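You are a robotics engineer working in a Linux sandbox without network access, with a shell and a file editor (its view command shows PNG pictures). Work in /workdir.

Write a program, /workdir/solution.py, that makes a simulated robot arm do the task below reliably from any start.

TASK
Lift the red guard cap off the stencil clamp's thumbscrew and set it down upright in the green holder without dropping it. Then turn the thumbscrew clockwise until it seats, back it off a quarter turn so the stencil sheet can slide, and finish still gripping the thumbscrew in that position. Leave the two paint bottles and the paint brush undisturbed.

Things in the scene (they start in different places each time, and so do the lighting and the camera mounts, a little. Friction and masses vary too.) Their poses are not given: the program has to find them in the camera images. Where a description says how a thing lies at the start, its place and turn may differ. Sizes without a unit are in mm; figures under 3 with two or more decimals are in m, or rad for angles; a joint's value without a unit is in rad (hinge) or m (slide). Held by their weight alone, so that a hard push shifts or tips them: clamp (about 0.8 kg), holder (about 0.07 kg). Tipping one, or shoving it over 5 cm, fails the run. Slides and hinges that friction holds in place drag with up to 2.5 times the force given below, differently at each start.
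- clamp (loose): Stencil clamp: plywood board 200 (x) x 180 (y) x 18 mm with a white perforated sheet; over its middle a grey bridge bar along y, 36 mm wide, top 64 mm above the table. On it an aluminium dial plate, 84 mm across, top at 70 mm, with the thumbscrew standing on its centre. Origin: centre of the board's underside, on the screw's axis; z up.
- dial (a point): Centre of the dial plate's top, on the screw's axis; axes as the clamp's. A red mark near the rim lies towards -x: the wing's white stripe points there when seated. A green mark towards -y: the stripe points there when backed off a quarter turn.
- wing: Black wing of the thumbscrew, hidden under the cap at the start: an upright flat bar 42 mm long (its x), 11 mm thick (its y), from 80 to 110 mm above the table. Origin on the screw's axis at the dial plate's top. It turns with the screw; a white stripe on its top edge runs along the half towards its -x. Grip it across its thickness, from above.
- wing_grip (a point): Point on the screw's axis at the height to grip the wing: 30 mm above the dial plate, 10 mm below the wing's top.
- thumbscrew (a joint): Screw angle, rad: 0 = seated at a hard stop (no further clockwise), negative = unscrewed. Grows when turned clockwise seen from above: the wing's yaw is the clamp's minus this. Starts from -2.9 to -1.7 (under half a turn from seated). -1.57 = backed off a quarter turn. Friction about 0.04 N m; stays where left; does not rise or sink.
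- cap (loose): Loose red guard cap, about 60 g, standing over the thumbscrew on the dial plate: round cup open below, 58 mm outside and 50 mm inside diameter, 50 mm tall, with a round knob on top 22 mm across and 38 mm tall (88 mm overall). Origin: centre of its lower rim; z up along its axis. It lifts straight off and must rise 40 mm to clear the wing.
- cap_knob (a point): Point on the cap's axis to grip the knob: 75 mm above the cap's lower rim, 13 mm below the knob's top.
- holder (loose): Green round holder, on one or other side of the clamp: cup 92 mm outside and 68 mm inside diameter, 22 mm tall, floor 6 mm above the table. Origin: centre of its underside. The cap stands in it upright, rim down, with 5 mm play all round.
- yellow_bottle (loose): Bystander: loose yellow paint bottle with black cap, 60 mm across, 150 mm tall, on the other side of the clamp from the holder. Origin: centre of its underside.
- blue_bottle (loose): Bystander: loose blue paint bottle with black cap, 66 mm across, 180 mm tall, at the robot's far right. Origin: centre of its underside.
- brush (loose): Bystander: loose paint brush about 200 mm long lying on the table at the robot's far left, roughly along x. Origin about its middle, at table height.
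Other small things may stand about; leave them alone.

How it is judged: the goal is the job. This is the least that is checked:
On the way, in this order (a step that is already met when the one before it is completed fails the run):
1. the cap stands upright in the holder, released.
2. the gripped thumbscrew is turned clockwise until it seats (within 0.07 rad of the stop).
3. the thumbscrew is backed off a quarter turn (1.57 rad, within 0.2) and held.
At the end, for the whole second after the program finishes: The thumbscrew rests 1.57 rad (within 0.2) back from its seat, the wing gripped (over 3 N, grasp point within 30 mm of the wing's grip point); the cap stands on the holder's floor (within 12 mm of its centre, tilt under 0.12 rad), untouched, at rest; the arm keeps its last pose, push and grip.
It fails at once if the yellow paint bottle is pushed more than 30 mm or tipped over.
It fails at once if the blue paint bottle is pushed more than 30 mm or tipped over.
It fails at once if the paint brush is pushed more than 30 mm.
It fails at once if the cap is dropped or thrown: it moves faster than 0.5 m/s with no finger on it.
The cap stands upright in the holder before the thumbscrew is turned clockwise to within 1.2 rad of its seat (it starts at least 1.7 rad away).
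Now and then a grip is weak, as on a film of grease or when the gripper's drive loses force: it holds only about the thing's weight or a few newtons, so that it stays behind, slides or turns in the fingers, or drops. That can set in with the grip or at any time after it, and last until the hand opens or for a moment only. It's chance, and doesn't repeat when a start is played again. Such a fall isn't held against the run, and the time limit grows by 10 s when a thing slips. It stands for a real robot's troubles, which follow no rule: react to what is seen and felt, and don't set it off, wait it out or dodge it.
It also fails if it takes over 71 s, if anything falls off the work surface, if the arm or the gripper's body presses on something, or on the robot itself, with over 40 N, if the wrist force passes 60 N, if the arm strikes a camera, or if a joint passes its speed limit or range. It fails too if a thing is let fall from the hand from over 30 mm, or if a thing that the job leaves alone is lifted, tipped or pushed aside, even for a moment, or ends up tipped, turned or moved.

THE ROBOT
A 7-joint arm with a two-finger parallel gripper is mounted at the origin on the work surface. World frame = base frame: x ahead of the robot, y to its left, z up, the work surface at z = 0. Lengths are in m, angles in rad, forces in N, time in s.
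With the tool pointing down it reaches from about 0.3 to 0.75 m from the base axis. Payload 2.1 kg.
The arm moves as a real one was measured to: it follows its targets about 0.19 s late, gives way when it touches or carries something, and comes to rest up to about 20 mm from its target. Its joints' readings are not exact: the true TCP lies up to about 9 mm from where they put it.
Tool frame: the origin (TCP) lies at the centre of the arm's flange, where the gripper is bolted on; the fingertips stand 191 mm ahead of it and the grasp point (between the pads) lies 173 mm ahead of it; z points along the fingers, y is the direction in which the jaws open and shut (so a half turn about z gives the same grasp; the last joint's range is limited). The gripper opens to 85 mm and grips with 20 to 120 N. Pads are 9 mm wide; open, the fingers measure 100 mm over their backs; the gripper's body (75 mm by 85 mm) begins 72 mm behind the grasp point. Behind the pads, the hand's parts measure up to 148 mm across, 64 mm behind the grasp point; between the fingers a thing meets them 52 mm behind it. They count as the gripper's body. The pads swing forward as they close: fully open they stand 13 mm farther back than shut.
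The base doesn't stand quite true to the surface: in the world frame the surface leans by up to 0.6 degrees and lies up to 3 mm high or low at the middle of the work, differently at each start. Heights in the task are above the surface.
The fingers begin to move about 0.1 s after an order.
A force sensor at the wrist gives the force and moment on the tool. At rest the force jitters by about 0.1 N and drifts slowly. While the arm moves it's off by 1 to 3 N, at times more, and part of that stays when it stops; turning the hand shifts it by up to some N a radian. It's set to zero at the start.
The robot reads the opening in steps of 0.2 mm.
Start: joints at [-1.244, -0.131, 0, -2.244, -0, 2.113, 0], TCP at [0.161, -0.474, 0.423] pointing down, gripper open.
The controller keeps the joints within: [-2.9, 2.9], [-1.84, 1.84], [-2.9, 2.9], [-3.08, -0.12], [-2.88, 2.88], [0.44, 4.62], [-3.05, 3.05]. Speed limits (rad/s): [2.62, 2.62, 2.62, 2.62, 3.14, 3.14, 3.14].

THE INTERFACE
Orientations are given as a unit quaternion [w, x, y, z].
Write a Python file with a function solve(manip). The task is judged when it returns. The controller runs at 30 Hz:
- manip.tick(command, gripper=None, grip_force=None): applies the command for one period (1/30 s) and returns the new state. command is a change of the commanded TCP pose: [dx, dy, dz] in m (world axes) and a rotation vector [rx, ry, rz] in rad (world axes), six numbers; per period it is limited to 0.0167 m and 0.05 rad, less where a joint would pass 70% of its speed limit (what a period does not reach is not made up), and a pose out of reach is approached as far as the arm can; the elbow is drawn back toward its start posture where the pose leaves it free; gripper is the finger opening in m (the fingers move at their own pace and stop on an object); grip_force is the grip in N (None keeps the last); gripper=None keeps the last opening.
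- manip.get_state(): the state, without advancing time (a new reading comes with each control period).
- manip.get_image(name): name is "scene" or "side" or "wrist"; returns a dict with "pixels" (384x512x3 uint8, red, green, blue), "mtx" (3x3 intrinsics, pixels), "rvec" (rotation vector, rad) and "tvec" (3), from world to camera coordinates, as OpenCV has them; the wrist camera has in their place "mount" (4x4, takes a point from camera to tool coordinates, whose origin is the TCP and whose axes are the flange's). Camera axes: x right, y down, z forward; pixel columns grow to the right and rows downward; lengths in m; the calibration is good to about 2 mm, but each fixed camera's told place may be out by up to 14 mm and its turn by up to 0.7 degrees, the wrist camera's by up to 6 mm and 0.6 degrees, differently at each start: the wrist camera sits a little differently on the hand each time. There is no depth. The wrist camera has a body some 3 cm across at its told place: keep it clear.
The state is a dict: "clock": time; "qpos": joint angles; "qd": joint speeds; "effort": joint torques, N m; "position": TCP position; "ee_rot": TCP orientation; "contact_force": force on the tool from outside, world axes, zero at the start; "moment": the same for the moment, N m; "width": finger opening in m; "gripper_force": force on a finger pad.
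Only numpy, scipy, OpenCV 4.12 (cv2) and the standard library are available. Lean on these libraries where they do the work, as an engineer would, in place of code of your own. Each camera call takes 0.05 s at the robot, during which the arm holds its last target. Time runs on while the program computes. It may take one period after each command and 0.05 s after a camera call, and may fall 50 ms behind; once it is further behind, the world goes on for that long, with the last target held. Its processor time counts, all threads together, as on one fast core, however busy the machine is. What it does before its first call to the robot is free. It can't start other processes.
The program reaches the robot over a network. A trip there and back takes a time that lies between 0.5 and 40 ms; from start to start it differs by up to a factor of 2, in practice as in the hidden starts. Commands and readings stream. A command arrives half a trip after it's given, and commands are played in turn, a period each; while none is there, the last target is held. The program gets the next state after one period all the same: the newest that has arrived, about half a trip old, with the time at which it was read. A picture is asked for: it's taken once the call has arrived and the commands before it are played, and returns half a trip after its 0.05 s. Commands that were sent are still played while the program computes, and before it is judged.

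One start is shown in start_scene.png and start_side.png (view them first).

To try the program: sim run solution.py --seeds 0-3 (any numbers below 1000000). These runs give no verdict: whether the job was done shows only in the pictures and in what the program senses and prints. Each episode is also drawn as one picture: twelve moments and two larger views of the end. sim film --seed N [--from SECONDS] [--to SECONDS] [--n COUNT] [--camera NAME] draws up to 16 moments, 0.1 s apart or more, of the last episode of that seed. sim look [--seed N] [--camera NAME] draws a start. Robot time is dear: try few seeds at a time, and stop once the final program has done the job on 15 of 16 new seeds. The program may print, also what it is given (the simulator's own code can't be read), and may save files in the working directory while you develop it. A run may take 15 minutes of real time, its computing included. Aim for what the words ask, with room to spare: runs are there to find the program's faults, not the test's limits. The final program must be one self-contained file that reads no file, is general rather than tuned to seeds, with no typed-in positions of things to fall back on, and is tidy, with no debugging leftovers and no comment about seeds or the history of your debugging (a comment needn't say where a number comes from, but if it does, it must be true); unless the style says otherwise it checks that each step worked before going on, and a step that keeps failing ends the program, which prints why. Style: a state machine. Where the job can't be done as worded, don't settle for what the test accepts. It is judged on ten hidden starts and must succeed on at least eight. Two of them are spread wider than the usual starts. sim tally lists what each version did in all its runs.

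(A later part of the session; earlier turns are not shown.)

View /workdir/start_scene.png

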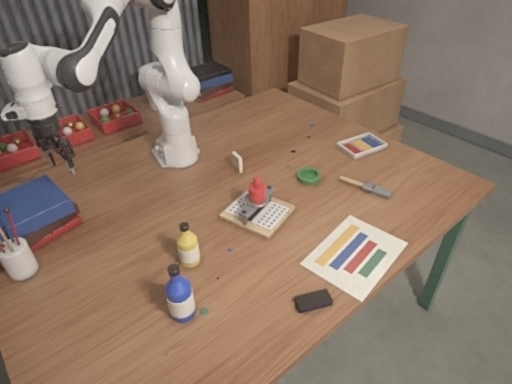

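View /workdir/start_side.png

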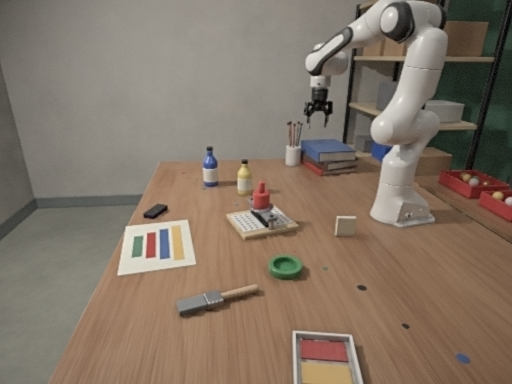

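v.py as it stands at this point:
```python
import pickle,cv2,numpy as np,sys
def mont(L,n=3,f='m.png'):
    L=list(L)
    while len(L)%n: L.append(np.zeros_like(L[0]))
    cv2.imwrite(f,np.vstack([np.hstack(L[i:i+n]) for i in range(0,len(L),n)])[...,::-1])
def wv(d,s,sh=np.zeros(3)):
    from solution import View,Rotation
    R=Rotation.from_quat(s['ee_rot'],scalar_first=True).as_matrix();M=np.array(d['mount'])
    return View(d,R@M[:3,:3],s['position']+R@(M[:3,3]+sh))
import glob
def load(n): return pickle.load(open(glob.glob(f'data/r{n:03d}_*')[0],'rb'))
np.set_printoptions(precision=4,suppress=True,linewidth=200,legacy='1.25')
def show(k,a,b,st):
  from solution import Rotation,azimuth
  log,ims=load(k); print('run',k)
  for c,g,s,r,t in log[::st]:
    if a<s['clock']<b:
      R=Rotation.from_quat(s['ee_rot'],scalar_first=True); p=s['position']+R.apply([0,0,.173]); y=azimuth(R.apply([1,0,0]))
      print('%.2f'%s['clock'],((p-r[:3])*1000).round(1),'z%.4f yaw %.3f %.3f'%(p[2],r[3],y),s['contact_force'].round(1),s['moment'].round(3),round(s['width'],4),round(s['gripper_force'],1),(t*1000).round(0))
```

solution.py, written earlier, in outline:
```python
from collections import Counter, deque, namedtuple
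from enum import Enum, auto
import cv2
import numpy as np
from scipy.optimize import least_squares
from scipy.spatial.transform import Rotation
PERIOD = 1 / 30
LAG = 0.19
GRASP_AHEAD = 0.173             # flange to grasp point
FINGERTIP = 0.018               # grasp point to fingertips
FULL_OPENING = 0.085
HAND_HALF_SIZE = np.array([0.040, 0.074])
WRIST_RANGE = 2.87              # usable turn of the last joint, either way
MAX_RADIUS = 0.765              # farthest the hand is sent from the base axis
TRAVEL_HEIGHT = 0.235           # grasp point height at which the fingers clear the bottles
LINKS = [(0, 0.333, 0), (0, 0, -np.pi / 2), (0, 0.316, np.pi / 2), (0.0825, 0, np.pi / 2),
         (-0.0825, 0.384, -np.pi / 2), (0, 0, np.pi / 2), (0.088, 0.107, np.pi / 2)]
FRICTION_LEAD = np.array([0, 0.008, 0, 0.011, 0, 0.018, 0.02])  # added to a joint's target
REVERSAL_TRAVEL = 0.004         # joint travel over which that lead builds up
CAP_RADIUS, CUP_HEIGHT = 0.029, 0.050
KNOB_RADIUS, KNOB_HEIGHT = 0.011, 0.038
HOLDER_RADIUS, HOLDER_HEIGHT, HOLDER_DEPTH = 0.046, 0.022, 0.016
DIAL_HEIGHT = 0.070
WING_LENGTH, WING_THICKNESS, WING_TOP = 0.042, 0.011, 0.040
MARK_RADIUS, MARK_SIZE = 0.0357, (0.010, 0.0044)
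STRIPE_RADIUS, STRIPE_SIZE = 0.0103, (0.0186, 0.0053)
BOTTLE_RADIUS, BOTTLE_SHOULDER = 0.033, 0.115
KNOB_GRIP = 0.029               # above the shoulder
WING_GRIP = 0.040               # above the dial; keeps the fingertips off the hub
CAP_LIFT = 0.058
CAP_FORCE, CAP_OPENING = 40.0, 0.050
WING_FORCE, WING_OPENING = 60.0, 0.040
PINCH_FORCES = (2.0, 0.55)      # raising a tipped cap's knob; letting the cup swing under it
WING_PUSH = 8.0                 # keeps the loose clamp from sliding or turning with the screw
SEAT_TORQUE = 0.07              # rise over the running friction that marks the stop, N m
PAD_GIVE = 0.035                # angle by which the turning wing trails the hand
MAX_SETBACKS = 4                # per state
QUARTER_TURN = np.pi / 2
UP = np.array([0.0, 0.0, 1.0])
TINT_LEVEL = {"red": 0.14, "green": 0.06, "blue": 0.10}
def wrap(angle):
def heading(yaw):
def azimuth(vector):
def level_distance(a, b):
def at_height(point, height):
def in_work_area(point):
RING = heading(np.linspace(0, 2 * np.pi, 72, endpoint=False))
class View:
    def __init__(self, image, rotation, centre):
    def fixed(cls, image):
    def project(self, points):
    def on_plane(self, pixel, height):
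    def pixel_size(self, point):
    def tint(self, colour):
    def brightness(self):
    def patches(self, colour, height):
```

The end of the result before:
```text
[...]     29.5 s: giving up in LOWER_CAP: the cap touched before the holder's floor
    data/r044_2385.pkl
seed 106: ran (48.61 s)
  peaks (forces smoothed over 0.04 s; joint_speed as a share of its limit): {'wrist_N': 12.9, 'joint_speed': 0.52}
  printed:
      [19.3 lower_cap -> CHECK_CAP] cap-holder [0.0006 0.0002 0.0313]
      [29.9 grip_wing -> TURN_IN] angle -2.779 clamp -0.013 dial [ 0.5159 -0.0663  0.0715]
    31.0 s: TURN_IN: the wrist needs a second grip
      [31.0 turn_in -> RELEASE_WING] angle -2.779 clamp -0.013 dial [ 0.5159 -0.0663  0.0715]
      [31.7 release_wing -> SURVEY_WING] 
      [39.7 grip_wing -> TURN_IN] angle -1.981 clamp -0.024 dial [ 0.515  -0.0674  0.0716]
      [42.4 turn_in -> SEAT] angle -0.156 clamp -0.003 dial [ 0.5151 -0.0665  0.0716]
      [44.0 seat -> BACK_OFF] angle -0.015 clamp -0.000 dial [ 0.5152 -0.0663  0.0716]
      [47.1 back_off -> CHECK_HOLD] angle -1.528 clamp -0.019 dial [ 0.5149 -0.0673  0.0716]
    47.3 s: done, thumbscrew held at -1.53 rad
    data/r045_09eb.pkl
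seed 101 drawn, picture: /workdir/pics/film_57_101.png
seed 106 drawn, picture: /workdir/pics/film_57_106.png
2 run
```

```bash
cd /workdir; cat > t.py <<'E'
from v import *
import solution as N
from solution import *
log,ims=load(44); W=[(d,s) for n,d,s in ims if n=='wrist']
def pt(s):
    R=Rotation.from_quat(s['ee_rot'],scalar_first=True); return R,s['position']+R.apply([0,0,.173])
class M:
    def get_state(s): return log[0][2]
j=Job(M())
S=[(Job.see_upright_cap(wv(d,s),.12),pt(s)[0]) for d,s in W[1:3]]
sh=j.arm.calibrate(*S); print(sh)
j.see_holder(wv(*W[0],sh)); print('holder',j.holder)
j.hang=-.029*UP; L=[]
for d,s in W[4:]:
    v=wv(d,s,sh); j.arm.state=s; R,p=pt(s)
    r=j.see_held_cap(v); h,q=fit_holder(v,j.holder,.002)
    print(round(s['clock'],1),r,p,j.hang*1e3,fit_cap(v,p+j.hang,6)[1],h,round(q,2),s['contact_force'].round(1))
    if s['clock']>15.5: j.refine_holder(v)
    im=cv2.resize(d['pixels'][100:300,160:360],None,fx=2.5,fy=2.5)
    for P,c in ((p+j.hang+CAP_RADIUS*RING,(255,255,0)),(p+j.hang+CAP_RADIUS*RING-.05*UP,(0,0,255)),(j.holder+.046*RING,(255,255,255)),(j.holder+.034*RING,(255,0,255))):
        for u in v.project(P): cv2.circle(im,tuple(((u-[160,100]+.5)*2.5).astype(int).tolist()),1,c,-1)
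    L.append(im)
mont(L)
show(44,16,20,3)
E
python3 t.py
```

View /workdir/m.png

```text
[-0.0047  0.0006  0.    ]
holder [0.6857 0.18   0.0256]
14.1 True [ 0.6768 -0.0758  0.2125] [  1.0144  -0.0373 -30.125 ] 0.6388888888888888 [0.6857 0.18   0.0256] 0.0 [-0.  -0.3  0. ]
15.8 True [0.6847 0.1733 0.2088] [  0.2671   0.0084 -29.9493] 0.625 [0.6856 0.1849 0.0268] 0.51 [-0.8  0.5 -0.9]
17.3 True [0.6856 0.1796 0.1195] [  0.3727   0.1912 -29.8332] 0.6111111111111112 [0.685  0.1816 0.024 ] 0.44 [-0.1  0.3 -0.4]
20.4 True [0.6849 0.1811 0.1208] [  0.4515   0.0999 -30.3014] 0.5972222222222222 [0.6843 0.1815 0.0234] 0.46 [-0.2  0.3 -0.8]
23.8 True [0.6826 0.1806 0.1224] [  0.336    0.1083 -30.0459] 0.625 [0.6839 0.1811 0.0233] 0.44 [-0.4  0.1 -0.7]
27.1 True [0.6823 0.1805 0.1223] [  0.3922   0.2044 -29.7632] 0.5972222222222222 [0.6842 0.1811 0.0229] 0.42 [-0.2  0.5 -0.7]
run 44
16.04 [ 0.6 -0.8 12.9] z0.2066 yaw -1.247 -1.246 [-0.3 -0.4 -0.3] [-0.007 -0.055 -0.014] 0.0201 40.4 [ 6. -1.  7. -8. -3.  2.]
16.14 [ 1.1 -0.7 18.9] z0.2004 yaw -1.247 -1.246 [-0.6  0.3  0.3] [-0.008 -0.044 -0.006] 0.0201 40.4 [ 6. -1.  8. -8. -4.  2.]
16.24 [ 2.6 -0.4 22.8] z0.1907 yaw -1.247 -1.247 [-0.3  0.  -0.2] [-0.007 -0.06  -0.021] 0.0201 40.4 [ 6. -1.  8. -8. -6.  2.]
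16.34 [ 3.4 -0.3 23.9] z0.1779 yaw -1.247 -1.247 [-0.1  1.4 -0.3] [-0.001 -0.057 -0.009] 0.0201 40.4 [ 5. -1.  9. -7. -8.  2.]
16.44 [ 3.2 -0.4 22.4] z0.1636 yaw -1.247 -1.247 [-0.8 -0.1  0. ] [-0.01  -0.061 -0.016] 0.0201 40.4 [ 4. -1.  9. -7. -9.  2.]
16.54 [ 2.2 -0.7 18.8] z0.1493 yaw -1.247 -1.248 [ 0.1  1.  -0.2] [-0.013 -0.051 -0.008] 0.0201 40.4 [  3.  -0.  10.  -7. -10.   2.]
16.64 [ 1.  -0.8 13.4] z0.1367 yaw -1.247 -1.248 [-0.5  0.1 -0.9] [-0.017 -0.054 -0.011] 0.0201 40.4 [  3.  -0.  11.  -7. -12.   2.]
16.74 [-0.1 -0.9  6.4] z0.1270 yaw -1.247 -1.247 [-0.5  0.2 -1.2] [-0.011 -0.053 -0.   ] 0.0201 40.4 [  3.   0.  12.  -7. -13.   2.]
16.84 [-0.8 -0.6  0.5] z0.1210 yaw -1.247 -1.247 [-0.4  0.1 -1.3] [-0.003 -0.05  -0.021] 0.0201 40.4 [  3.   1.  12.  -7. -14.   2.]
16.94 [-1.  -0.2 -1.4] z0.1192 yaw -1.247 -1.247 [-0.4  0.2 -1.1] [-0.002 -0.031 -0.026] 0.0201 40.4 [  3.   1.  13.  -7. -16.   2.]
17.04 [-0.5  0.1 -1.2] z0.1194 yaw -1.247 -1.246 [-0.3  0.3 -0.8] [ 0.016 -0.046 -0.02 ] 0.0201 40.4 [  4.   1.  13.  -7. -16.   2.]
17.14 [-0.1  0.  -1.1] z0.1195 yaw -1.247 -1.246 [-0.4  0.2 -0.5] [ 0.002 -0.043 -0.001] 0.0201 40.4 [  4.   1.  14.  -6. -17.   2.]
17.29 [ 0.3 -0.5 -0.8] z0.1195 yaw -1.247 -1.247 [-0.4  0.1 -0.6] [ 0.003 -0.048 -0.017] 0.0201 40.4 [  4.   1.  14.  -6. -17.   2.]
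17.39 [ 0.7 -1.3  2.5] z0.1195 yaw -1.247 -1.247 [-0.2  0.2 -0.6] [ 0.004 -0.051 -0.007] 0.0201 40.4 [  4.   1.  15.  -5. -18.   2.]
17.49 [ 1.1 -1.8  6.4] z0.1195 yaw -1.247 -1.247 [-0.2  0.3 -0.4] [-0.012 -0.041 -0.021] 0.0201 40.4 [  3.   1.  15.  -5. -18.   2.]
17.59 [ 1.2 -1.2  7. ] z0.1190 yaw -1.247 -1.246 [-0.   0.2 -0.7] [-0.002 -0.052 -0.012] 0.0201 40.4 [  3.   2.  15.  -4. -18.   2.]
17.69 [ 0.5 -0.5  5.5] z0.1175 yaw -1.247 -1.245 [ 0.2  0.3 -0.6] [ 0.011 -0.051 -0.009] 0.0201 40.4 [  3.   2.  15.  -4. -18.   2.]
17.79 [-0.4 -0.2  3.8] z0.1159 yaw -1.247 -1.245 [-0.   0.1 -0.2] [ 0.019 -0.026 -0.   ] 0.0201 40.4 [  3.   2.  13.  -3. -18.   2.]
17.89 [-0.9 -0.2  2.4] z0.1144 yaw -1.247 -1.245 [-0.4  0.1 -0.9] [ 0.012 -0.044 -0.013] 0.0201 40.4 [  3.   2.  13.  -2. -18.   1.]
17.99 [-1.1 -0.6  1.5] z0.1136 yaw -1.247 -1.245 [-0.4  0.  -0.8] [ 0.007 -0.04  -0.005] 0.0201 40.4 [  3.   2.  12.  -2. -18.   1.]
18.09 [-0.9 -1.   1.1] z0.1131 yaw -1.247 -1.245 [-0.1  0.1 -0.6] [ 0.002 -0.043 -0.008] 0.0201 40.4 [  4.   2.  12.  -1. -18.   1.]
18.19 [-0.7 -1.3  0.9] z0.1129 yaw -1.247 -1.246 [-0.4  0.1 -0.6] [ 0.001 -0.037 -0.014] 0.0201 40.4 [  4.   2.  11.   0. -18.   1.]
18.29 [-0.6 -1.4  0.7] z0.1127 yaw -1.247 -1.246 [-0.3 -0.1 -0.6] [-0.    -0.031 -0.007] 0.0201 40.4 [  5.   3.  11.   1. -17.   1.]
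18.39 [-0.7 -1.3  0.4] z0.1124 yaw -1.247 -1.246 [-0.4  0.  -0.3] [ 0.004 -0.035 -0.014] 0.0201 40.4 [  5.   4.  11.   2. -17.   0.]
18.49 [-0.7 -0.8  0.1] z0.1121 yaw -1.247 -1.245 [-0.2  0.2 -0.6] [ 0.012 -0.046 -0.015] 0.0201 40.4 [  5.   4.  11.   3. -17.   0.]
18.59 [-0.9 -0.3 -0.3] z0.1117 yaw -1.247 -1.244 [-0.2 -0.1 -0.6] [ 0.024 -0.041 -0.025] 0.0201 40.4 [  6.   5.  11.   4. -17.  -0.]
18.69 [-0.9 -0.1  1.1] z0.1115 yaw -1.247 -1.244 [-0.2 -0.1 -0.6] [ 0.022 -0.045 -0.018] 0.0201 40.4 [  6.   5.  11.   5. -17.  -0.]
18.79 [-0.8 -0.2  3.4] z0.1112 yaw -1.247 -1.244 [-0.3 -0.1 -0.5] [ 0.015 -0.039 -0.013] 0.0201 40.4 [  7.   5.  11.   6. -17.  -1.]
18.89 [-0.5 -0.5  4.8] z0.1102 yaw -1.247 -1.244 [-0.4 -0.1 -0.5] [ 0.02  -0.037 -0.015] 0.0201 40.4 [  7.   5.  11.   7. -16.  -1.]
18.99 [-0.2 -0.8  5.5] z0.1084 yaw -1.247 -1.245 [ 0.1  0.2 -0.5] [ 0.006 -0.037  0.008] 0.0201 40.4 [  7.   5.  11.   8. -16.  -2.]
19.09 [-0.  -0.8  5.3] z0.1057 yaw -1.247 -1.245 [-0.2 -0.4 -0.5] [ 0.014 -0.045 -0.013] 0.0201 40.4 [  7.   6.  11.   9. -16.  -2.]
19.19 [ 0.2 -0.4  4.9] z0.1029 yaw -1.247 -1.246 [-1.5  0.6  4.2] [ 0.074  0.305 -0.037] 0.0201 41.0 [  7.   6.  11.  10. -15.  -2.]
19.29 [ 0.3  0.2 -2.6] z0.1025 yaw -1.246 -1.246 [-0.1 -0.1 -0.7] [ 0.074 -0.049 -0.014] 0.0201 40.3 [  7.   6.  11.  11. -15.  -2.]
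19.39 [ 0.3  0.4 -7.5] z0.1025 yaw -1.246 -1.246 [-0.1  0.  -0.6] [ 0.023 -0.045 -0.004] 0.0201 40.3 [  7.   6.  11.  12. -15.  -2.]
19.49 [  2.    0.9 -10.8] z0.1046 yaw -1.246 -1.246 [-0.5 -0.1 -1.6] [ 0.019 -0.023 -0.014] 0.0201 40.3 [  6.   6.  11.  12. -15.  -2.]
19.59 [ 5.4  1.7 -7.8] z0.1110 yaw -1.246 -1.247 [-0.3 -0.  -1.3] [ 0.034 -0.037 -0.005] 0.0201 40.3 [  6.   6.  11.  13. -13.  -2.]
19.69 [7.9 2.2 0.5] z0.1195 yaw -1.246 -1.247 [-0.5  0.9  0.3] [ 0.01  -0.034 -0.006] 0.0201 40.3 [  4.   5.  11.  13. -11.  -2.]
19.79 [8.3 2.3 7.2] z0.1263 yaw -1.246 -1.248 [-0.1 -0.1 -0.5] [ 0.002 -0.004 -0.   ] 0.0201 40.3 [ 2.  4. 10. 12. -8. -1.]
19.89 [7.5 2.2 9.8] z0.1289 yaw -1.246 -1.249 [-0.2  0.  -0.4] [ 0.015 -0.    -0.   ] 0.0201 40.3 [ 0.  3.  8. 12. -4. -1.]
19.99 [6.6 1.8 9.2] z0.1283 yaw -1.246 -1.249 [ 0.2  0.2 -0.9] [ 0.016 -0.028 -0.005] 0.0201 40.4 [-2.  3.  5. 12. -1. -0.]
```

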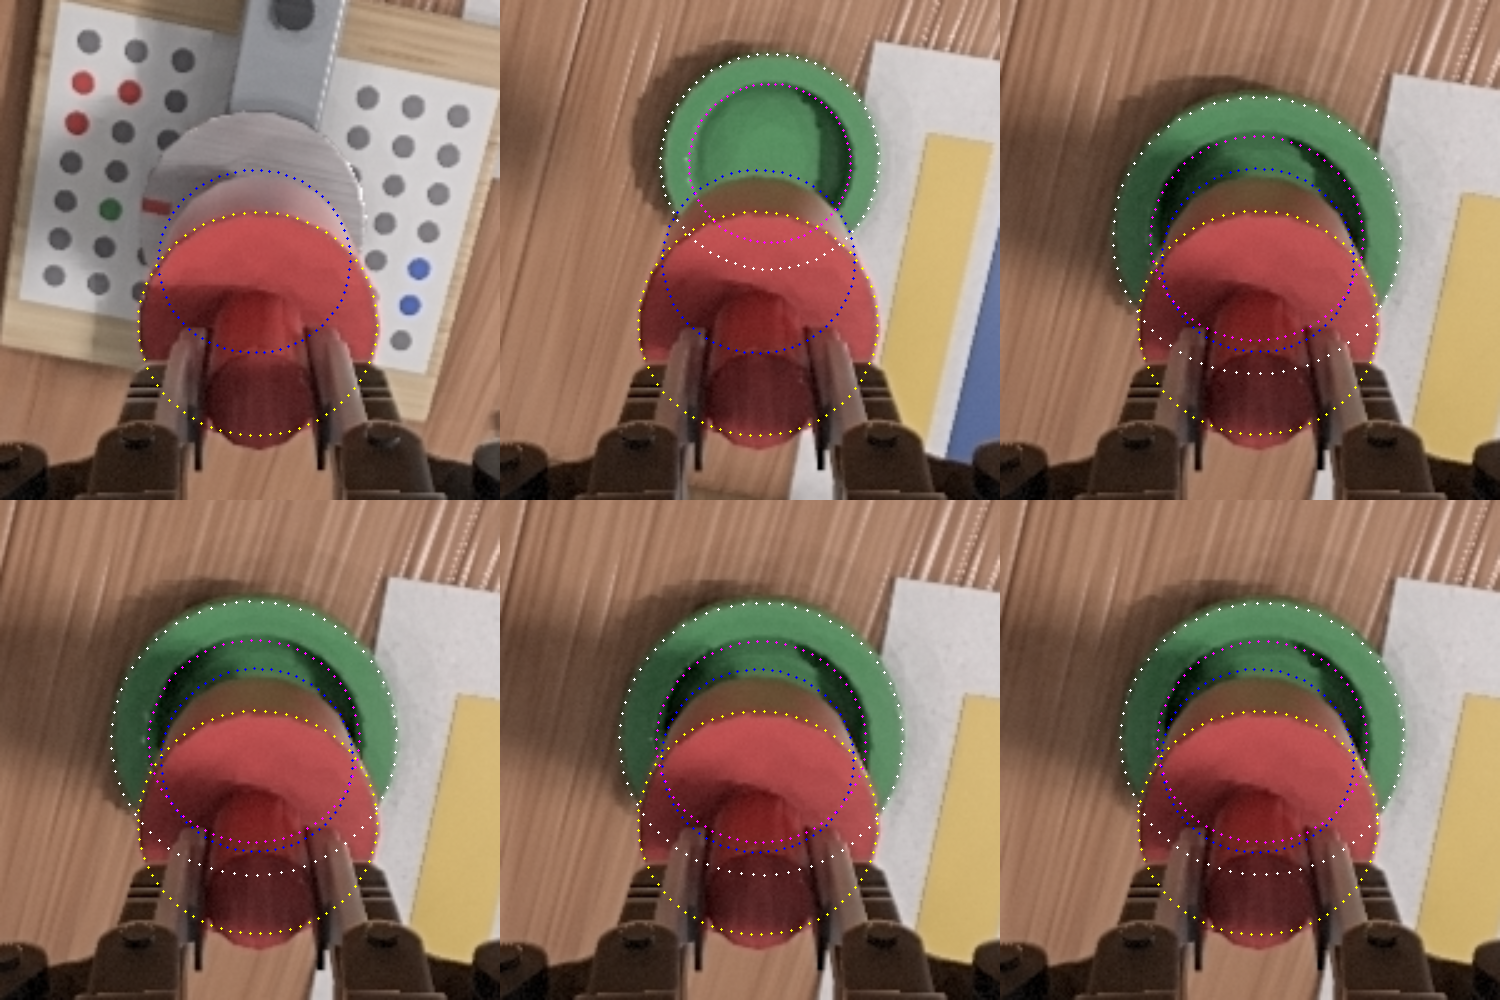

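```bash
cd /workdir; cat > t.py <<'E'
from v import *
import solution as N
from solution import *
def pt(s):
    R=Rotation.from_quat(s['ee_rot'],scalar_first=True); return R,s['position']+R.apply([0,0,.173])
L=[]
for k in (44,45,41):
  log,ims=load(k); W=[(d,s) for n,d,s in ims if n=='wrist']
  class M:
    def get_state(s): return log[0][2]
  j=Job(M())
  S=[(Job.see_upright_cap(wv(d,s),.12),pt(s)[0]) for d,s in W[1:3]]
  sh=j.arm.calibrate(*S); print(sh,np.array(W[0][0]['mount']))
  for d,s in [W[3],W[4],W[6]]:
    v=wv(d,s,sh); R,p=pt(s); c,q=fit_cap(v,p-.029*UP,6)
    print(k,R.inv().apply(c-p)*1e3,R.apply(UP),v.centre-p)
    im=cv2.resize(d['pixels'][150:300,185:335],None,fx=3.2,fy=3.2,interpolation=cv2.INTER_CUBIC)
    for P,col in ((c+CAP_RADIUS*RING,(255,255,0)),(c+CAP_RADIUS*RING-.05*UP,(0,0,255)),(c+.038*UP+.011*RING[::2],(255,255,255))):
        for u in v.project(P): cv2.circle(im,tuple(((u-[185,150]+.5)*3.2).astype(int).tolist()),1,col,-1)
    L.append(im)
mont(L)
show(44,11.8,14.2,3)
E
python3 t.py
```

View /workdir/m.png

```text
[-0.0047  0.0006  0.    ] [[-0.0004  0.9675  0.2529 -0.0704]
 [-1.     -0.0005  0.0004 -0.0003]
 [ 0.0005 -0.2529  0.9675  0.0205]
 [ 0.      0.      0.      1.    ]]
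44 [-1.3361  0.7505 26.8606] [-0.0049  0.0054 -1.    ] [-0.023   0.0704  0.153 ]
44 [ 0.298  -0.4719 30.1369] [ 0.0157  0.0031 -0.9999] [-0.0269  0.0705  0.1523]
44 [-0.1662 -0.5127 29.7472] [-0.0022 -0.003  -1.    ] [-0.0239  0.0715  0.1523]
[-0.0013  0.0011  0.    ] [[-0.0004  0.9675  0.2529 -0.0704]
 [-1.     -0.0005  0.0004 -0.0003]
 [ 0.0005 -0.2529  0.9675  0.0205]
 [ 0.      0.      0.      1.    ]]
45 [-0.9036 -1.177  28.0724] [-0.0044 -0.0051 -1.    ] [-0.0231  0.0684  0.1522]
45 [-0.3639 -0.3133 29.0465] [ 0.0205 -0.0054 -0.9998] [-0.0269  0.0684  0.1516]
45 [-0.2885 -0.2354 28.84  ] [-0.0078  0.0045 -1.    ] [-0.023   0.0668  0.153 ]
[-0.0032 -0.0026  0.    ] [[-0.0004  0.9675  0.2529 -0.0704]
 [-1.     -0.0005  0.0004 -0.0003]
 [ 0.0005 -0.2529  0.9675  0.0205]
 [ 0.      0.      0.      1.    ]]
41 [-0.2327 -1.0797 27.8999] [-0.0048 -0.0008 -1.    ] [-0.0228  0.0699  0.1525]
41 [-0.5165 -0.2064 29.071 ] [ 0.014  -0.0008 -0.9999] [-0.0258  0.0698  0.1521]
41 [-0.1973 -0.2898 30.9055] [-0.003  -0.0027 -1.    ] [-0.0233  0.0701  0.1524]
run 44
11.94 [ 1.4 -0.9 -2.1] z0.1504 yaw -1.247 -1.253 [-0.5  0.1  0.3] [-0.023 -0.036 -0.013] 0.05 0.0 [  1.   1.  13.  14. -11.   9.]
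12.04 [ 1.5 -0.6 -2.1] z0.1504 yaw -1.247 -1.252 [-0.1  0.1  0.1] [-0.016 -0.031 -0.021] 0.05 0.0 [ -0.   0.  14.  14. -12.  10.]
12.14 [ 1.7 -0.1 -1.7] z0.1509 yaw -1.247 -1.252 [-0.4  0.4  0.2] [ 0.   -0.03 -0.02] 0.05 0.0 [ -1.   0.  14.  13. -13.  11.]
12.24 [ 1.9  0.2 -0.8] z0.1518 yaw -1.247 -1.251 [-0.2 -0.2 -0. ] [ 0.    -0.031 -0.009] 0.05 0.0 [ -1.   0.  15.  12. -13.  12.]
12.34 [2.1 0.4 0.2] z0.1527 yaw -1.247 -1.251 [0.4 0.2 0.2] [-0.015 -0.036 -0.001] 0.05 0.0 [ -1.   0.  15.  11. -13.  12.]
12.44 [1.8 0.5 0.6] z0.1532 yaw -1.247 -1.250 [0.  0.4 0.1] [-0.008 -0.031 -0.007] 0.05 0.0 [ -2.   0.  15.  10. -13.  13.]
12.54 [1.1 0.3 0.6] z0.1531 yaw -1.247 -1.250 [-0.1 -0.1 -0.2] [-0.    -0.029  0.   ] 0.05 0.0 [ -2.  -0.  15.   9. -14.  14.]
12.64 [0.3 0.  0.3] z0.1529 yaw -1.247 -1.249 [-0.   0.  -0.1] [-0.021 -0.03  -0.009] 0.05 0.0 [ -3.  -0.  14.   8. -14.  14.]
12.74 [-0.2 -0.1  0.1] z0.1526 yaw -1.247 -1.249 [-0.1  0.4  0.3] [-0.028 -0.021 -0.001] 0.05 0.0 [ -3.  -0.  14.   7. -14.  14.]
12.84 [-0.3 -0.2 -0. ] z0.1525 yaw -1.247 -1.248 [-0.1  0.4  0.2] [-0.024 -0.031 -0.007] 0.05 0.0 [ -2.  -0.  14.   6. -15.  15.]
12.94 [-0.3 -0.1 -0. ] z0.1525 yaw -1.247 -1.247 [-0.   0.2 -0. ] [-0.009 -0.03  -0.001] 0.0465 0.0 [ -2.  -0.  14.   5. -15.  15.]
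13.04 [-0.2  0.1 -0. ] z0.1525 yaw -1.247 -1.246 [-0.1  0.2  0.1] [-0.003 -0.031 -0.009] 0.0316 0.0 [ -2.  -0.  14.   5. -16.  15.]
13.14 [0.1 0.1 0.6] z0.1531 yaw -1.247 -1.245 [-0.5 -0.1 -0.5] [-0.021 -0.009 -0.002] 0.0201 40.4 [ -2.  -0.  14.   4. -16.  15.]
13.24 [-0.1  0.1  1. ] z0.1535 yaw -1.247 -1.245 [ 0.1 -0.1 -0.6] [-0.004 -0.046  0.005] 0.0201 40.4 [ -2.  -0.  14.   4. -16.  14.]
13.34 [-0.5  0.1 -0.9] z0.1529 yaw -1.247 -1.244 [-0.3  0.2  0.1] [ 0.046 -0.011  0.007] 0.0201 40.5 [ -2.  -0.  14.   3. -17.  14.]
13.44 [-0.5  0.1 -6.5] z0.1531 yaw -1.247 -1.244 [ 0.1  0.3 -1. ] [-0.007 -0.035 -0.002] 0.0201 40.4 [ -2.  -0.  14.   3. -17.  14.]
13.54 [  0.4   0.1 -12.5] z0.1562 yaw -1.247 -1.244 [-0.3 -0.9 -1.4] [-0.009 -0.016 -0.007] 0.0201 40.4 [ -2.  -0.  14.   3. -17.  13.]
13.64 [  2.7   0.2 -14.2] z0.1654 yaw -1.247 -1.243 [ 0.  -0.6 -1.3] [ 0.005 -0.044 -0.005] 0.0201 40.4 [ -2.  -0.  13.   2. -16.  13.]
13.74 [  3.1   0.7 -13.2] z0.1776 yaw -1.247 -1.243 [-0.4 -0.5 -0.8] [ 0.018 -0.004 -0.015] 0.0201 40.4 [ -3.  -1.  11.   2. -13.  12.]
13.84 [  2.1   0.8 -10.8] z0.1899 yaw -1.247 -1.242 [-0.5 -0.5 -0.2] [ 0.006 -0.006  0.003] 0.0201 40.4 [ -3.  -1.   9.   2. -10.  12.]
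13.94 [ 0.8  0.6 -7.2] z0.2006 yaw -1.247 -1.242 [-0.7  1.1 -1. ] [ 0.009 -0.008 -0.002] 0.0201 40.4 [-4. -1.  7.  2. -7. 11.]
14.04 [-0.1  0.2 -2.1] z0.2085 yaw -1.247 -1.243 [-0.6 -0.5 -1.4] [-0.004 -0.004 -0.008] 0.0201 40.4 [-4. -1.  5.  1. -4. 11.]
14.19 [-0.7 -1.6  3.2] z0.2138 yaw -1.247 -1.243 [ 0.2  0.3 -0.6] [-0.006 -0.027 -0.   ] 0.0201 40.4 [-4. -1.  4.  1. -1. 10.]
```

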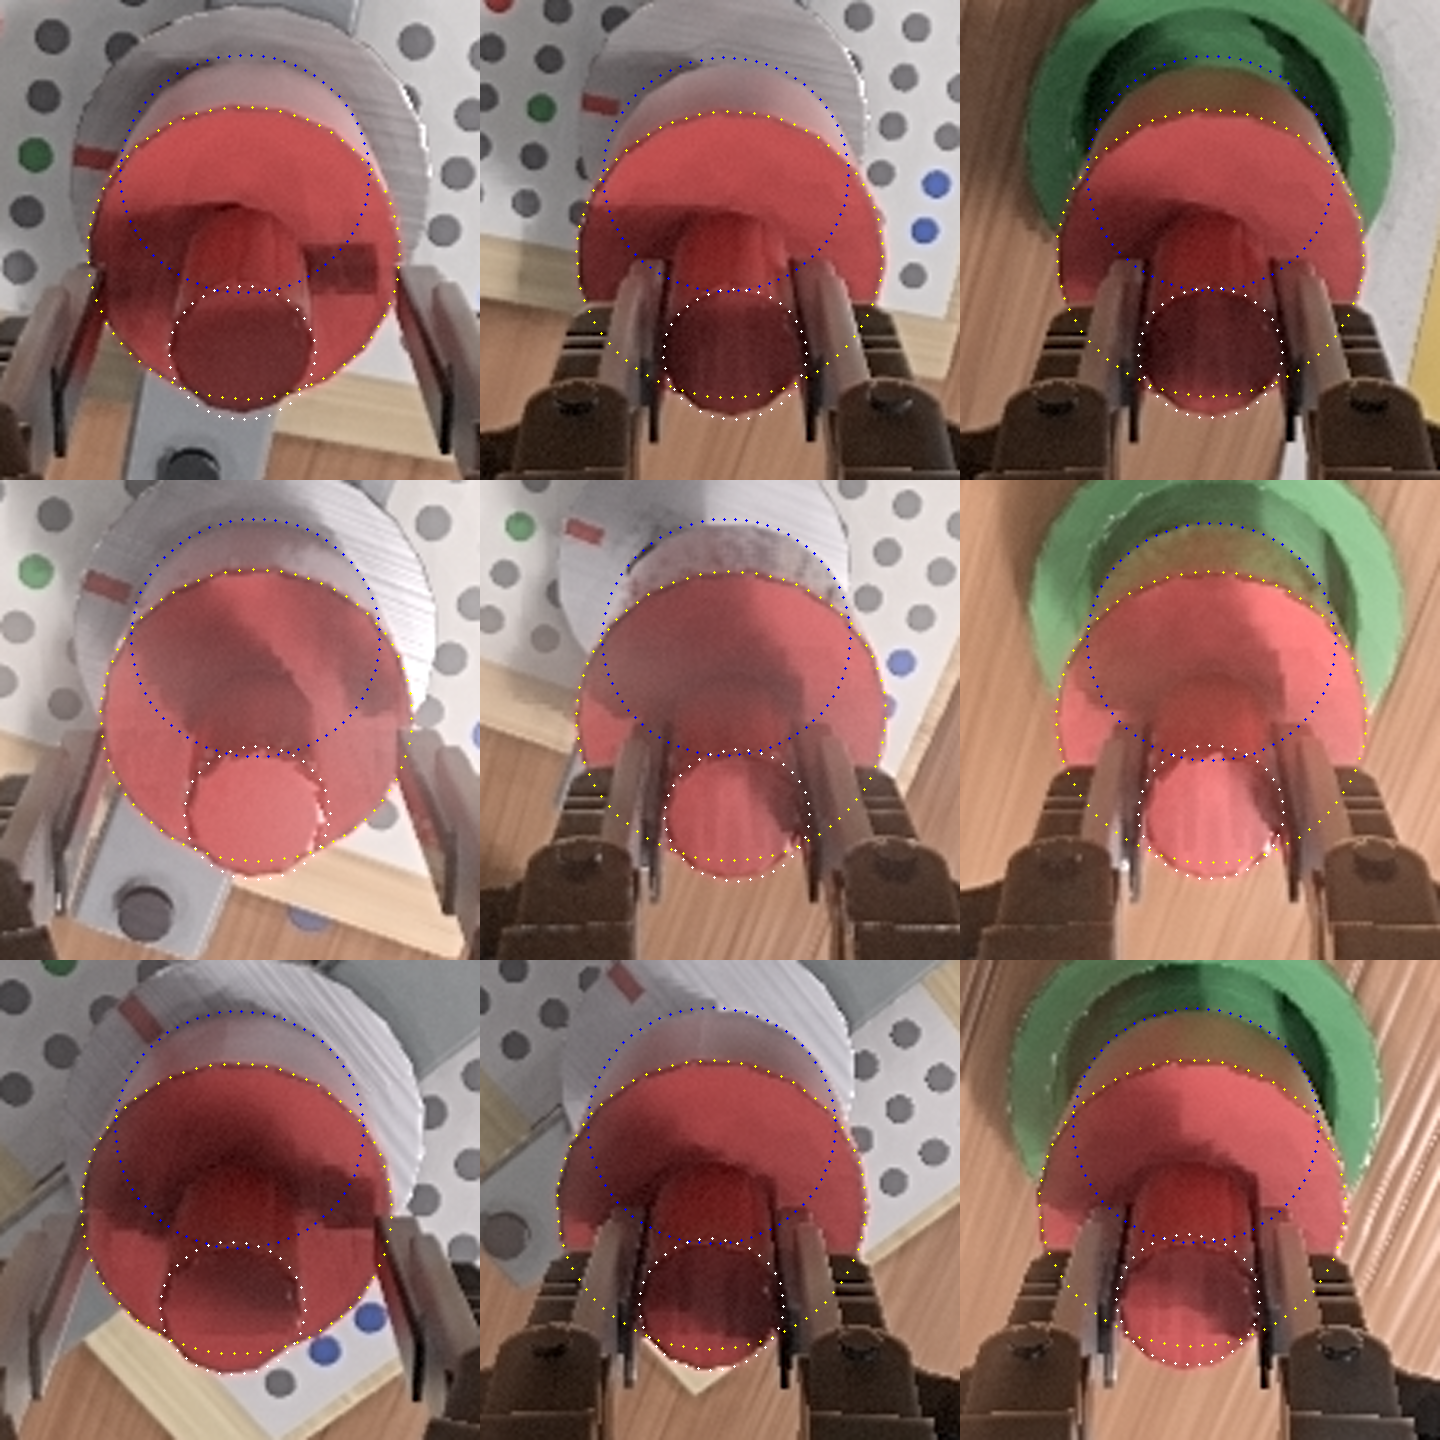

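```bash
cd /workdir; python3 - <<'E'
from v import *
for a in (19.0,22.3,25.7,29.0): show(44,a,a+.6,1)
E
sim film --seed 101 --from 18.6 --to 19.8 --n 6 --camera wrist; sim film --seed 101 --from 18.8 --to 19.7 --n 4 --camera side
```

```text
run 44
19.02 [-0.2 -0.8  5.5] z0.1076 yaw -1.247 -1.245 [ 0.1  0.  -0.4] [ 0.007 -0.04  -0.007] 0.0201 40.4 [  7.   5.  11.   8. -16.  -2.]
19.06 [-0.1 -0.8  5.5] z0.1067 yaw -1.247 -1.245 [ 0.   0.1 -0.5] [ 0.015 -0.037 -0.013] 0.0201 40.4 [  7.   5.  11.   9. -16.  -2.]
19.09 [-0.  -0.8  5.3] z0.1057 yaw -1.247 -1.245 [-0.2 -0.4 -0.5] [ 0.014 -0.045 -0.013] 0.0201 40.4 [  7.   6.  11.   9. -16.  -2.]
19.12 [ 0.  -0.6  5.2] z0.1048 yaw -1.247 -1.245 [-0.2 -0.8 -0.6] [ 0.02  -0.042 -0.011] 0.0201 40.4 [  7.   6.  11.  10. -16.  -2.]
19.16 [ 0.1 -0.5  5. ] z0.1038 yaw -1.247 -1.245 [-0.2 -0.4 -0.1] [ 0.023 -0.04  -0.009] 0.0201 40.4 [  7.   6.  11.  10. -16.  -2.]
19.19 [ 0.2 -0.4  4.9] z0.1029 yaw -1.247 -1.246 [-1.5  0.6  4.2] [ 0.074  0.305 -0.037] 0.0201 41.0 [  7.   6.  11.  10. -15.  -2.]
19.23 [ 0.2 -0.1 -0.5] z0.1026 yaw -1.246 -1.246 [-1.4 -0.6  3. ] [-0.265  0.219 -0.042] 0.0201 40.8 [  7.   6.  11.  10. -15.  -2.]
19.26 [ 0.3 -0.1 -1.3] z0.1026 yaw -1.246 -1.246 [-0.4  0.   0. ] [ 0.024 -0.054 -0.021] 0.0201 40.3 [  7.   6.  11.  11. -15.  -2.]
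19.29 [ 0.3  0.2 -2.6] z0.1025 yaw -1.246 -1.246 [-0.1 -0.1 -0.7] [ 0.074 -0.049 -0.014] 0.0201 40.3 [  7.   6.  11.  11. -15.  -2.]
19.32 [ 0.2  0.2 -4.1] z0.1024 yaw -1.246 -1.246 [-0.1  0.1 -0.9] [ 0.032 -0.039 -0.011] 0.0201 40.3 [  7.   6.  11.  11. -15.  -2.]
19.36 [ 0.1  0.3 -5.9] z0.1023 yaw -1.246 -1.246 [-0.3  0.  -0.7] [ 0.007 -0.025 -0.006] 0.0201 40.3 [  7.   6.  11.  11. -15.  -2.]
19.39 [ 0.3  0.4 -7.5] z0.1025 yaw -1.246 -1.246 [-0.1  0.  -0.6] [ 0.023 -0.045 -0.004] 0.0201 40.3 [  7.   6.  11.  12. -15.  -2.]
19.43 [ 0.6  0.4 -9.1] z0.1028 yaw -1.246 -1.246 [-0.6 -0.2 -1.2] [ 0.011 -0.002 -0.015] 0.0201 40.3 [  7.   6.  11.  12. -15.  -2.]
19.46 [  1.2   0.5 -10.2] z0.1035 yaw -1.246 -1.246 [-0.8 -0.1 -1. ] [ 0.032  0.028 -0.003] 0.0201 40.3 [  7.   6.  11.  12. -15.  -2.]
19.49 [  2.    0.9 -10.8] z0.1046 yaw -1.246 -1.246 [-0.5 -0.1 -1.6] [ 0.019 -0.023 -0.014] 0.0201 40.3 [  6.   6.  11.  12. -15.  -2.]
19.52 [  3.1   1.1 -10.6] z0.1063 yaw -1.246 -1.246 [-0.5 -0.3 -1.1] [ 0.017 -0.026 -0.013] 0.0201 40.3 [  6.   6.  11.  12. -14.  -2.]
19.56 [ 4.3  1.4 -9.6] z0.1084 yaw -1.246 -1.246 [-0.2  0.  -1.2] [ 0.025 -0.034 -0.002] 0.0201 40.3 [  6.   6.  11.  13. -14.  -2.]
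19.59 [ 5.4  1.7 -7.8] z0.1110 yaw -1.246 -1.247 [-0.3 -0.  -1.3] [ 0.034 -0.037 -0.005] 0.0201 40.3 [  6.   6.  11.  13. -13.  -2.]
run 44
22.32 [0.9 0.1 9.1] z0.1100 yaw -1.246 -1.251 [-0.2  0.2 -0.3] [ 0.002 -0.045 -0.007] 0.0201 40.3 [-1.  3. 15. 15.  2. 17.]
22.35 [0.6 0.1 9.4] z0.1095 yaw -1.246 -1.251 [-0.1 -0.1 -0.2] [ 0.005 -0.045 -0.018] 0.0201 40.3 [-1.  3. 15. 15.  2. 17.]
22.38 [ 0.2 -0.1  9.5] z0.1088 yaw -1.246 -1.251 [ 0.  -0.4 -0.2] [ 0.005 -0.046 -0.008] 0.0201 40.3 [-1.  3. 14. 15.  3. 18.]
22.42 [-0.3 -0.3  9.5] z0.1079 yaw -1.246 -1.251 [-0.1 -0.2 -0.1] [ 0.005 -0.039  0.001] 0.0201 40.3 [-1.  3. 14. 15.  3. 18.]
22.45 [-1.  -0.3  9.2] z0.1068 yaw -1.246 -1.251 [-0.3  0.2 -0.1] [ 0.001 -0.032  0.003] 0.0201 40.3 [-1.  3. 14. 15.  3. 18.]
22.48 [-1.6 -0.5  8.9] z0.1057 yaw -1.246 -1.251 [-0.3  0.2 -0.1] [-0.002 -0.04  -0.021] 0.0201 40.3 [-1.  3. 13. 15.  3. 18.]
22.52 [-2.2 -0.6  8.4] z0.1044 yaw -1.246 -1.251 [-0.7  0.4 -0.5] [ 0.002 -0.042 -0.011] 0.0201 40.3 [-1.  3. 13. 15.  3. 19.]
22.55 [-2.8 -0.7  7.9] z0.1031 yaw -1.246 -1.251 [-0.2  0.3  0.3] [ 0.014 -0.029 -0.01 ] 0.0201 40.4 [-1.  3. 12. 15.  2. 19.]
22.58 [-2.8 -0.7  8. ] z0.1022 yaw -1.246 -1.251 [0.3 0.6 5.2] [ 0.081  0.114 -0.008] 0.0201 41.0 [-1.  4. 12. 15.  2. 19.]
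22.62 [-2.9 -0.5 -0.4] z0.1022 yaw -1.251 -1.251 [-0.  -0.3  2.9] [-0.189  0.041  0.009] 0.0201 40.7 [-0.  4. 12. 15.  2. 19.]
22.65 [-2.9 -0.4 -1.1] z0.1022 yaw -1.251 -1.251 [ 0.3 -0.1  1.2] [-0.147 -0.082  0.005] 0.0201 40.4 [-0.  4. 12. 16.  1. 19.]
22.68 [-2.9 -0.4 -2.4] z0.1020 yaw -1.251 -1.251 [ 0.3  0.4 -0.5] [ 0.065 -0.088 -0.013] 0.0201 40.4 [ 0.  4. 12. 16.  1. 19.]
22.72 [-3.  -0.2 -4.1] z0.1019 yaw -1.251 -1.251 [ 0.1  0.4 -0.8] [ 0.059 -0.099 -0.012] 0.0201 40.4 [ 1.  4. 12. 16.  1. 19.]
22.75 [-3.  -0.3 -5.8] z0.1019 yaw -1.251 -1.251 [-0.1  0.1 -0.2] [ 0.018 -0.087 -0.007] 0.0201 40.4 [ 1.  4. 12. 16.  0. 19.]
22.78 [-2.9 -0.3 -7.5] z0.1020 yaw -1.251 -1.251 [-0.  -0.  -0.8] [ 0.014 -0.051 -0.015] 0.0201 40.4 [ 1.  4. 12. 16.  0. 19.]
22.82 [-2.6 -0.3 -9.1] z0.1023 yaw -1.251 -1.252 [ 0.   0.  -1.3] [ 0.005 -0.03  -0.01 ] 0.0201 40.4 [ 2.  4. 12. 16. -0. 19.]
22.85 [ -2.2  -0.3 -10.3] z0.1030 yaw -1.251 -1.252 [-0.3 -0.1 -1.3] [ 0.006 -0.015 -0.002] 0.0201 40.4 [ 2.  4. 12. 16. -1. 19.]
22.88 [ -1.5  -0.2 -10.7] z0.1043 yaw -1.251 -1.252 [ 0.2 -0.9 -1. ] [ 0.006 -0.023 -0.007] 0.0201 40.4 [ 2.  4. 12. 16. -1. 19.]
run 44
25.73 [1.5 0.3 8.3] z0.1078 yaw -1.251 -1.254 [-0.4 -0.  -0.7] [ 0.019 -0.064 -0.02 ] 0.0201 40.3 [-2.  3. 18. 17. -1. 27.]
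25.77 [1.1 0.2 8.7] z0.1074 yaw -1.251 -1.254 [-0.3 -0.1 -0.8] [ 0.012 -0.053 -0.004] 0.0201 40.3 [-2.  2. 18. 17. -1. 27.]
25.80 [0.5 0.  8.9] z0.1068 yaw -1.251 -1.254 [-0.5  0.1  0.1] [ 0.006 -0.059 -0.012] 0.0201 40.4 [-2.  2. 17. 17. -0. 27.]
25.83 [-0.1 -0.1  9. ] z0.1060 yaw -1.251 -1.254 [-0.5  0.5 -0.4] [ 0.014 -0.056 -0.007] 0.0201 40.4 [-2.  2. 17. 17. -0. 27.]
25.87 [-0.9 -0.3  9. ] z0.1052 yaw -1.251 -1.254 [-0.1 -0.1 -0.2] [-0.006 -0.054 -0.006] 0.0201 40.4 [-2.  2. 17. 17. -1. 27.]
25.90 [-1.7 -0.5  9. ] z0.1044 yaw -1.251 -1.254 [-0.1  0.2 -0.9] [ 0.005 -0.051 -0.006] 0.0201 40.4 [-2.  2. 16. 17. -1. 28.]
25.93 [-2.5 -0.7  8.9] z0.1035 yaw -1.251 -1.254 [ 0.  0. -1.] [ 0.002 -0.045 -0.003] 0.0201 40.4 [-2.  3. 16. 17. -1. 28.]
25.97 [-3.  -0.9  9. ] z0.1028 yaw -1.251 -1.254 [0.1 0.9 3.2] [ 0.242 -0.054 -0.017] 0.0201 40.9 [-1.  3. 16. 17. -1. 28.]
26.00 [-2.9 -0.7 -0.5] z0.1026 yaw -1.254 -1.254 [-0.6  0.1  3. ] [-0.067  0.236 -0.019] 0.0201 40.7 [-1.  3. 16. 17. -2. 28.]
26.03 [-2.9 -0.6 -1.3] z0.1026 yaw -1.254 -1.254 [-0.2 -0.   2.7] [-0.126  0.176 -0.005] 0.0201 40.7 [-1.  3. 16. 17. -2. 28.]
26.07 [-2.9 -0.6 -2.5] z0.1027 yaw -1.254 -1.253 [-0.3  0.2  2.6] [-0.129  0.139 -0.008] 0.0201 40.7 [-0.  3. 16. 17. -3. 28.]
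26.10 [-2.8 -0.6 -3.9] z0.1029 yaw -1.254 -1.254 [-0.4 -0.1  0.7] [-0.15   0.123 -0.002] 0.0201 40.5 [ 0.  3. 16. 17. -3. 28.]
26.13 [-2.7 -0.6 -5.4] z0.1031 yaw -1.254 -1.254 [-0.2 -0.2 -0.5] [-0.013 -0.024 -0.004] 0.0201 40.4 [ 1.  3. 16. 17. -3. 28.]
26.17 [-2.6 -0.7 -7. ] z0.1035 yaw -1.254 -1.254 [-0.1 -0.2 -1.2] [ 0.004 -0.034 -0.009] 0.0201 40.3 [ 1.  3. 16. 18. -4. 28.]
26.20 [-2.4 -0.5 -8.2] z0.1042 yaw -1.254 -1.254 [-0.2 -0.1 -1.8] [ 0.008 -0.02  -0.01 ] 0.0201 40.3 [ 1.  3. 15. 18. -4. 28.]
26.23 [-1.9 -0.5 -8.8] z0.1054 yaw -1.254 -1.254 [-0.8 -0.1 -1.8] [ 0.012 -0.028 -0.014] 0.0201 40.3 [ 1.  3. 15. 18. -4. 28.]
26.27 [-1.2 -0.3 -8.6] z0.1071 yaw -1.254 -1.254 [-0.8 -0.9 -2.4] [ 0.018 -0.035 -0.012] 0.0201 40.3 [ 1.  3. 15. 18. -4. 28.]
run 44
29.02 [-0.5 -0.5  5. ] z0.1055 yaw -1.254 -1.254 [-0.2  0.1 -0.5] [ 0.005 -0.047 -0.01 ] 0.0201 40.3 [-7.  0. 15. 16.  9. 28.]
29.05 [-1.5 -0.8  4.7] z0.1045 yaw -1.254 -1.254 [-0.3  0.5 -0.5] [-0.003 -0.047 -0.002] 0.0201 40.3 [-7.  0. 15. 16.  9. 28.]
29.08 [-2.4 -1.   4.5] z0.1034 yaw -1.254 -1.254 [-0.   0.7 -0.6] [ 0.005 -0.034 -0.014] 0.0201 40.3 [-7.  0. 15. 16.  9. 28.]
29.12 [-3.1 -1.1  4.7] z0.1028 yaw -1.254 -1.254 [0.5 1.4 3.9] [ 0.236 -0.371  0.006] 0.0201 40.9 [-7.  1. 15. 16.  9. 28.]
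29.15 [-3.1 -1.1 -0.2] z0.1028 yaw -1.254 -1.254 [0.2 0.3 2.4] [-0.086 -0.11  -0.002] 0.0201 40.7 [-6.  1. 15. 16.  9. 28.]
29.18 [-3.  -1.1 -1. ] z0.1029 yaw -1.254 -1.254 [0.2 0.1 3. ] [-0.029 -0.098 -0.008] 0.0201 40.7 [-6.  1. 15. 16.  9. 28.]
29.22 [-3.  -1.1 -2.2] z0.1029 yaw -1.254 -1.254 [0.3 0.2 2.2] [-0.002 -0.15  -0.007] 0.0201 40.7 [-6.  1. 15. 16.  8. 28.]
29.25 [-3.  -1.1 -3.6] z0.1030 yaw -1.254 -1.254 [-0.1 -0.2  0.6] [-0.103 -0.107 -0.003] 0.0201 40.6 [-5.  1. 15. 16.  8. 28.]
29.28 [-2.9 -1.1 -5. ] z0.1033 yaw -1.254 -1.254 [-0.5 -0.4 -0.3] [-0.035 -0.029 -0.018] 0.0201 40.4 [-5.  1. 15. 16.  8. 28.]
29.32 [-2.8 -1.2 -6.7] z0.1035 yaw -1.254 -1.254 [-0.4  0.  -1.1] [-0.001 -0.052 -0.006] 0.0201 40.4 [-5.  2. 15. 16.  8. 28.]
29.35 [-2.8 -1.1 -7.9] z0.1041 yaw -1.254 -1.254 [ 0.1  0.2 -1.4] [ 0.02  -0.095 -0.019] 0.0201 40.4 [-4.  2. 15. 16.  7. 28.]
29.38 [-3.1 -1.2 -8.8] z0.1049 yaw -1.254 -1.254 [-0.2  0.3 -1.6] [ 0.01  -0.041 -0.019] 0.0201 40.4 [-4.  2. 15. 16.  7. 28.]
29.42 [-3.3 -1.3 -8.9] z0.1063 yaw -1.254 -1.254 [-0.2 -0.3 -2. ] [ 0.003 -0.025 -0.02 ] 0.0201 40.4 [-4.  2. 15. 17.  7. 28.]
29.45 [-3.1 -1.3 -8. ] z0.1084 yaw -1.254 -1.254 [ 0.1 -0.5 -1.8] [ 0.02  -0.033 -0.027] 0.0201 40.4 [-3.  2. 15. 17.  6. 28.]
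29.48 [-2.8 -1.3 -6.3] z0.1110 yaw -1.254 -1.255 [ 0.1 -1.6 -1.9] [ 0.017 -0.026 -0.017] 0.0201 40.4 [-3.  3. 15. 17.  6. 28.]
29.52 [-2.2 -1.1 -3.7] z0.1138 yaw -1.254 -1.255 [-0.3 -0.7 -1.5] [ 0.019 -0.03  -0.012] 0.0201 40.4 [-3.  3. 14. 17.  6. 28.]
picture: /workdir/pics/part_3_101.png
picture: /workdir/pics/part_4_101.png
```

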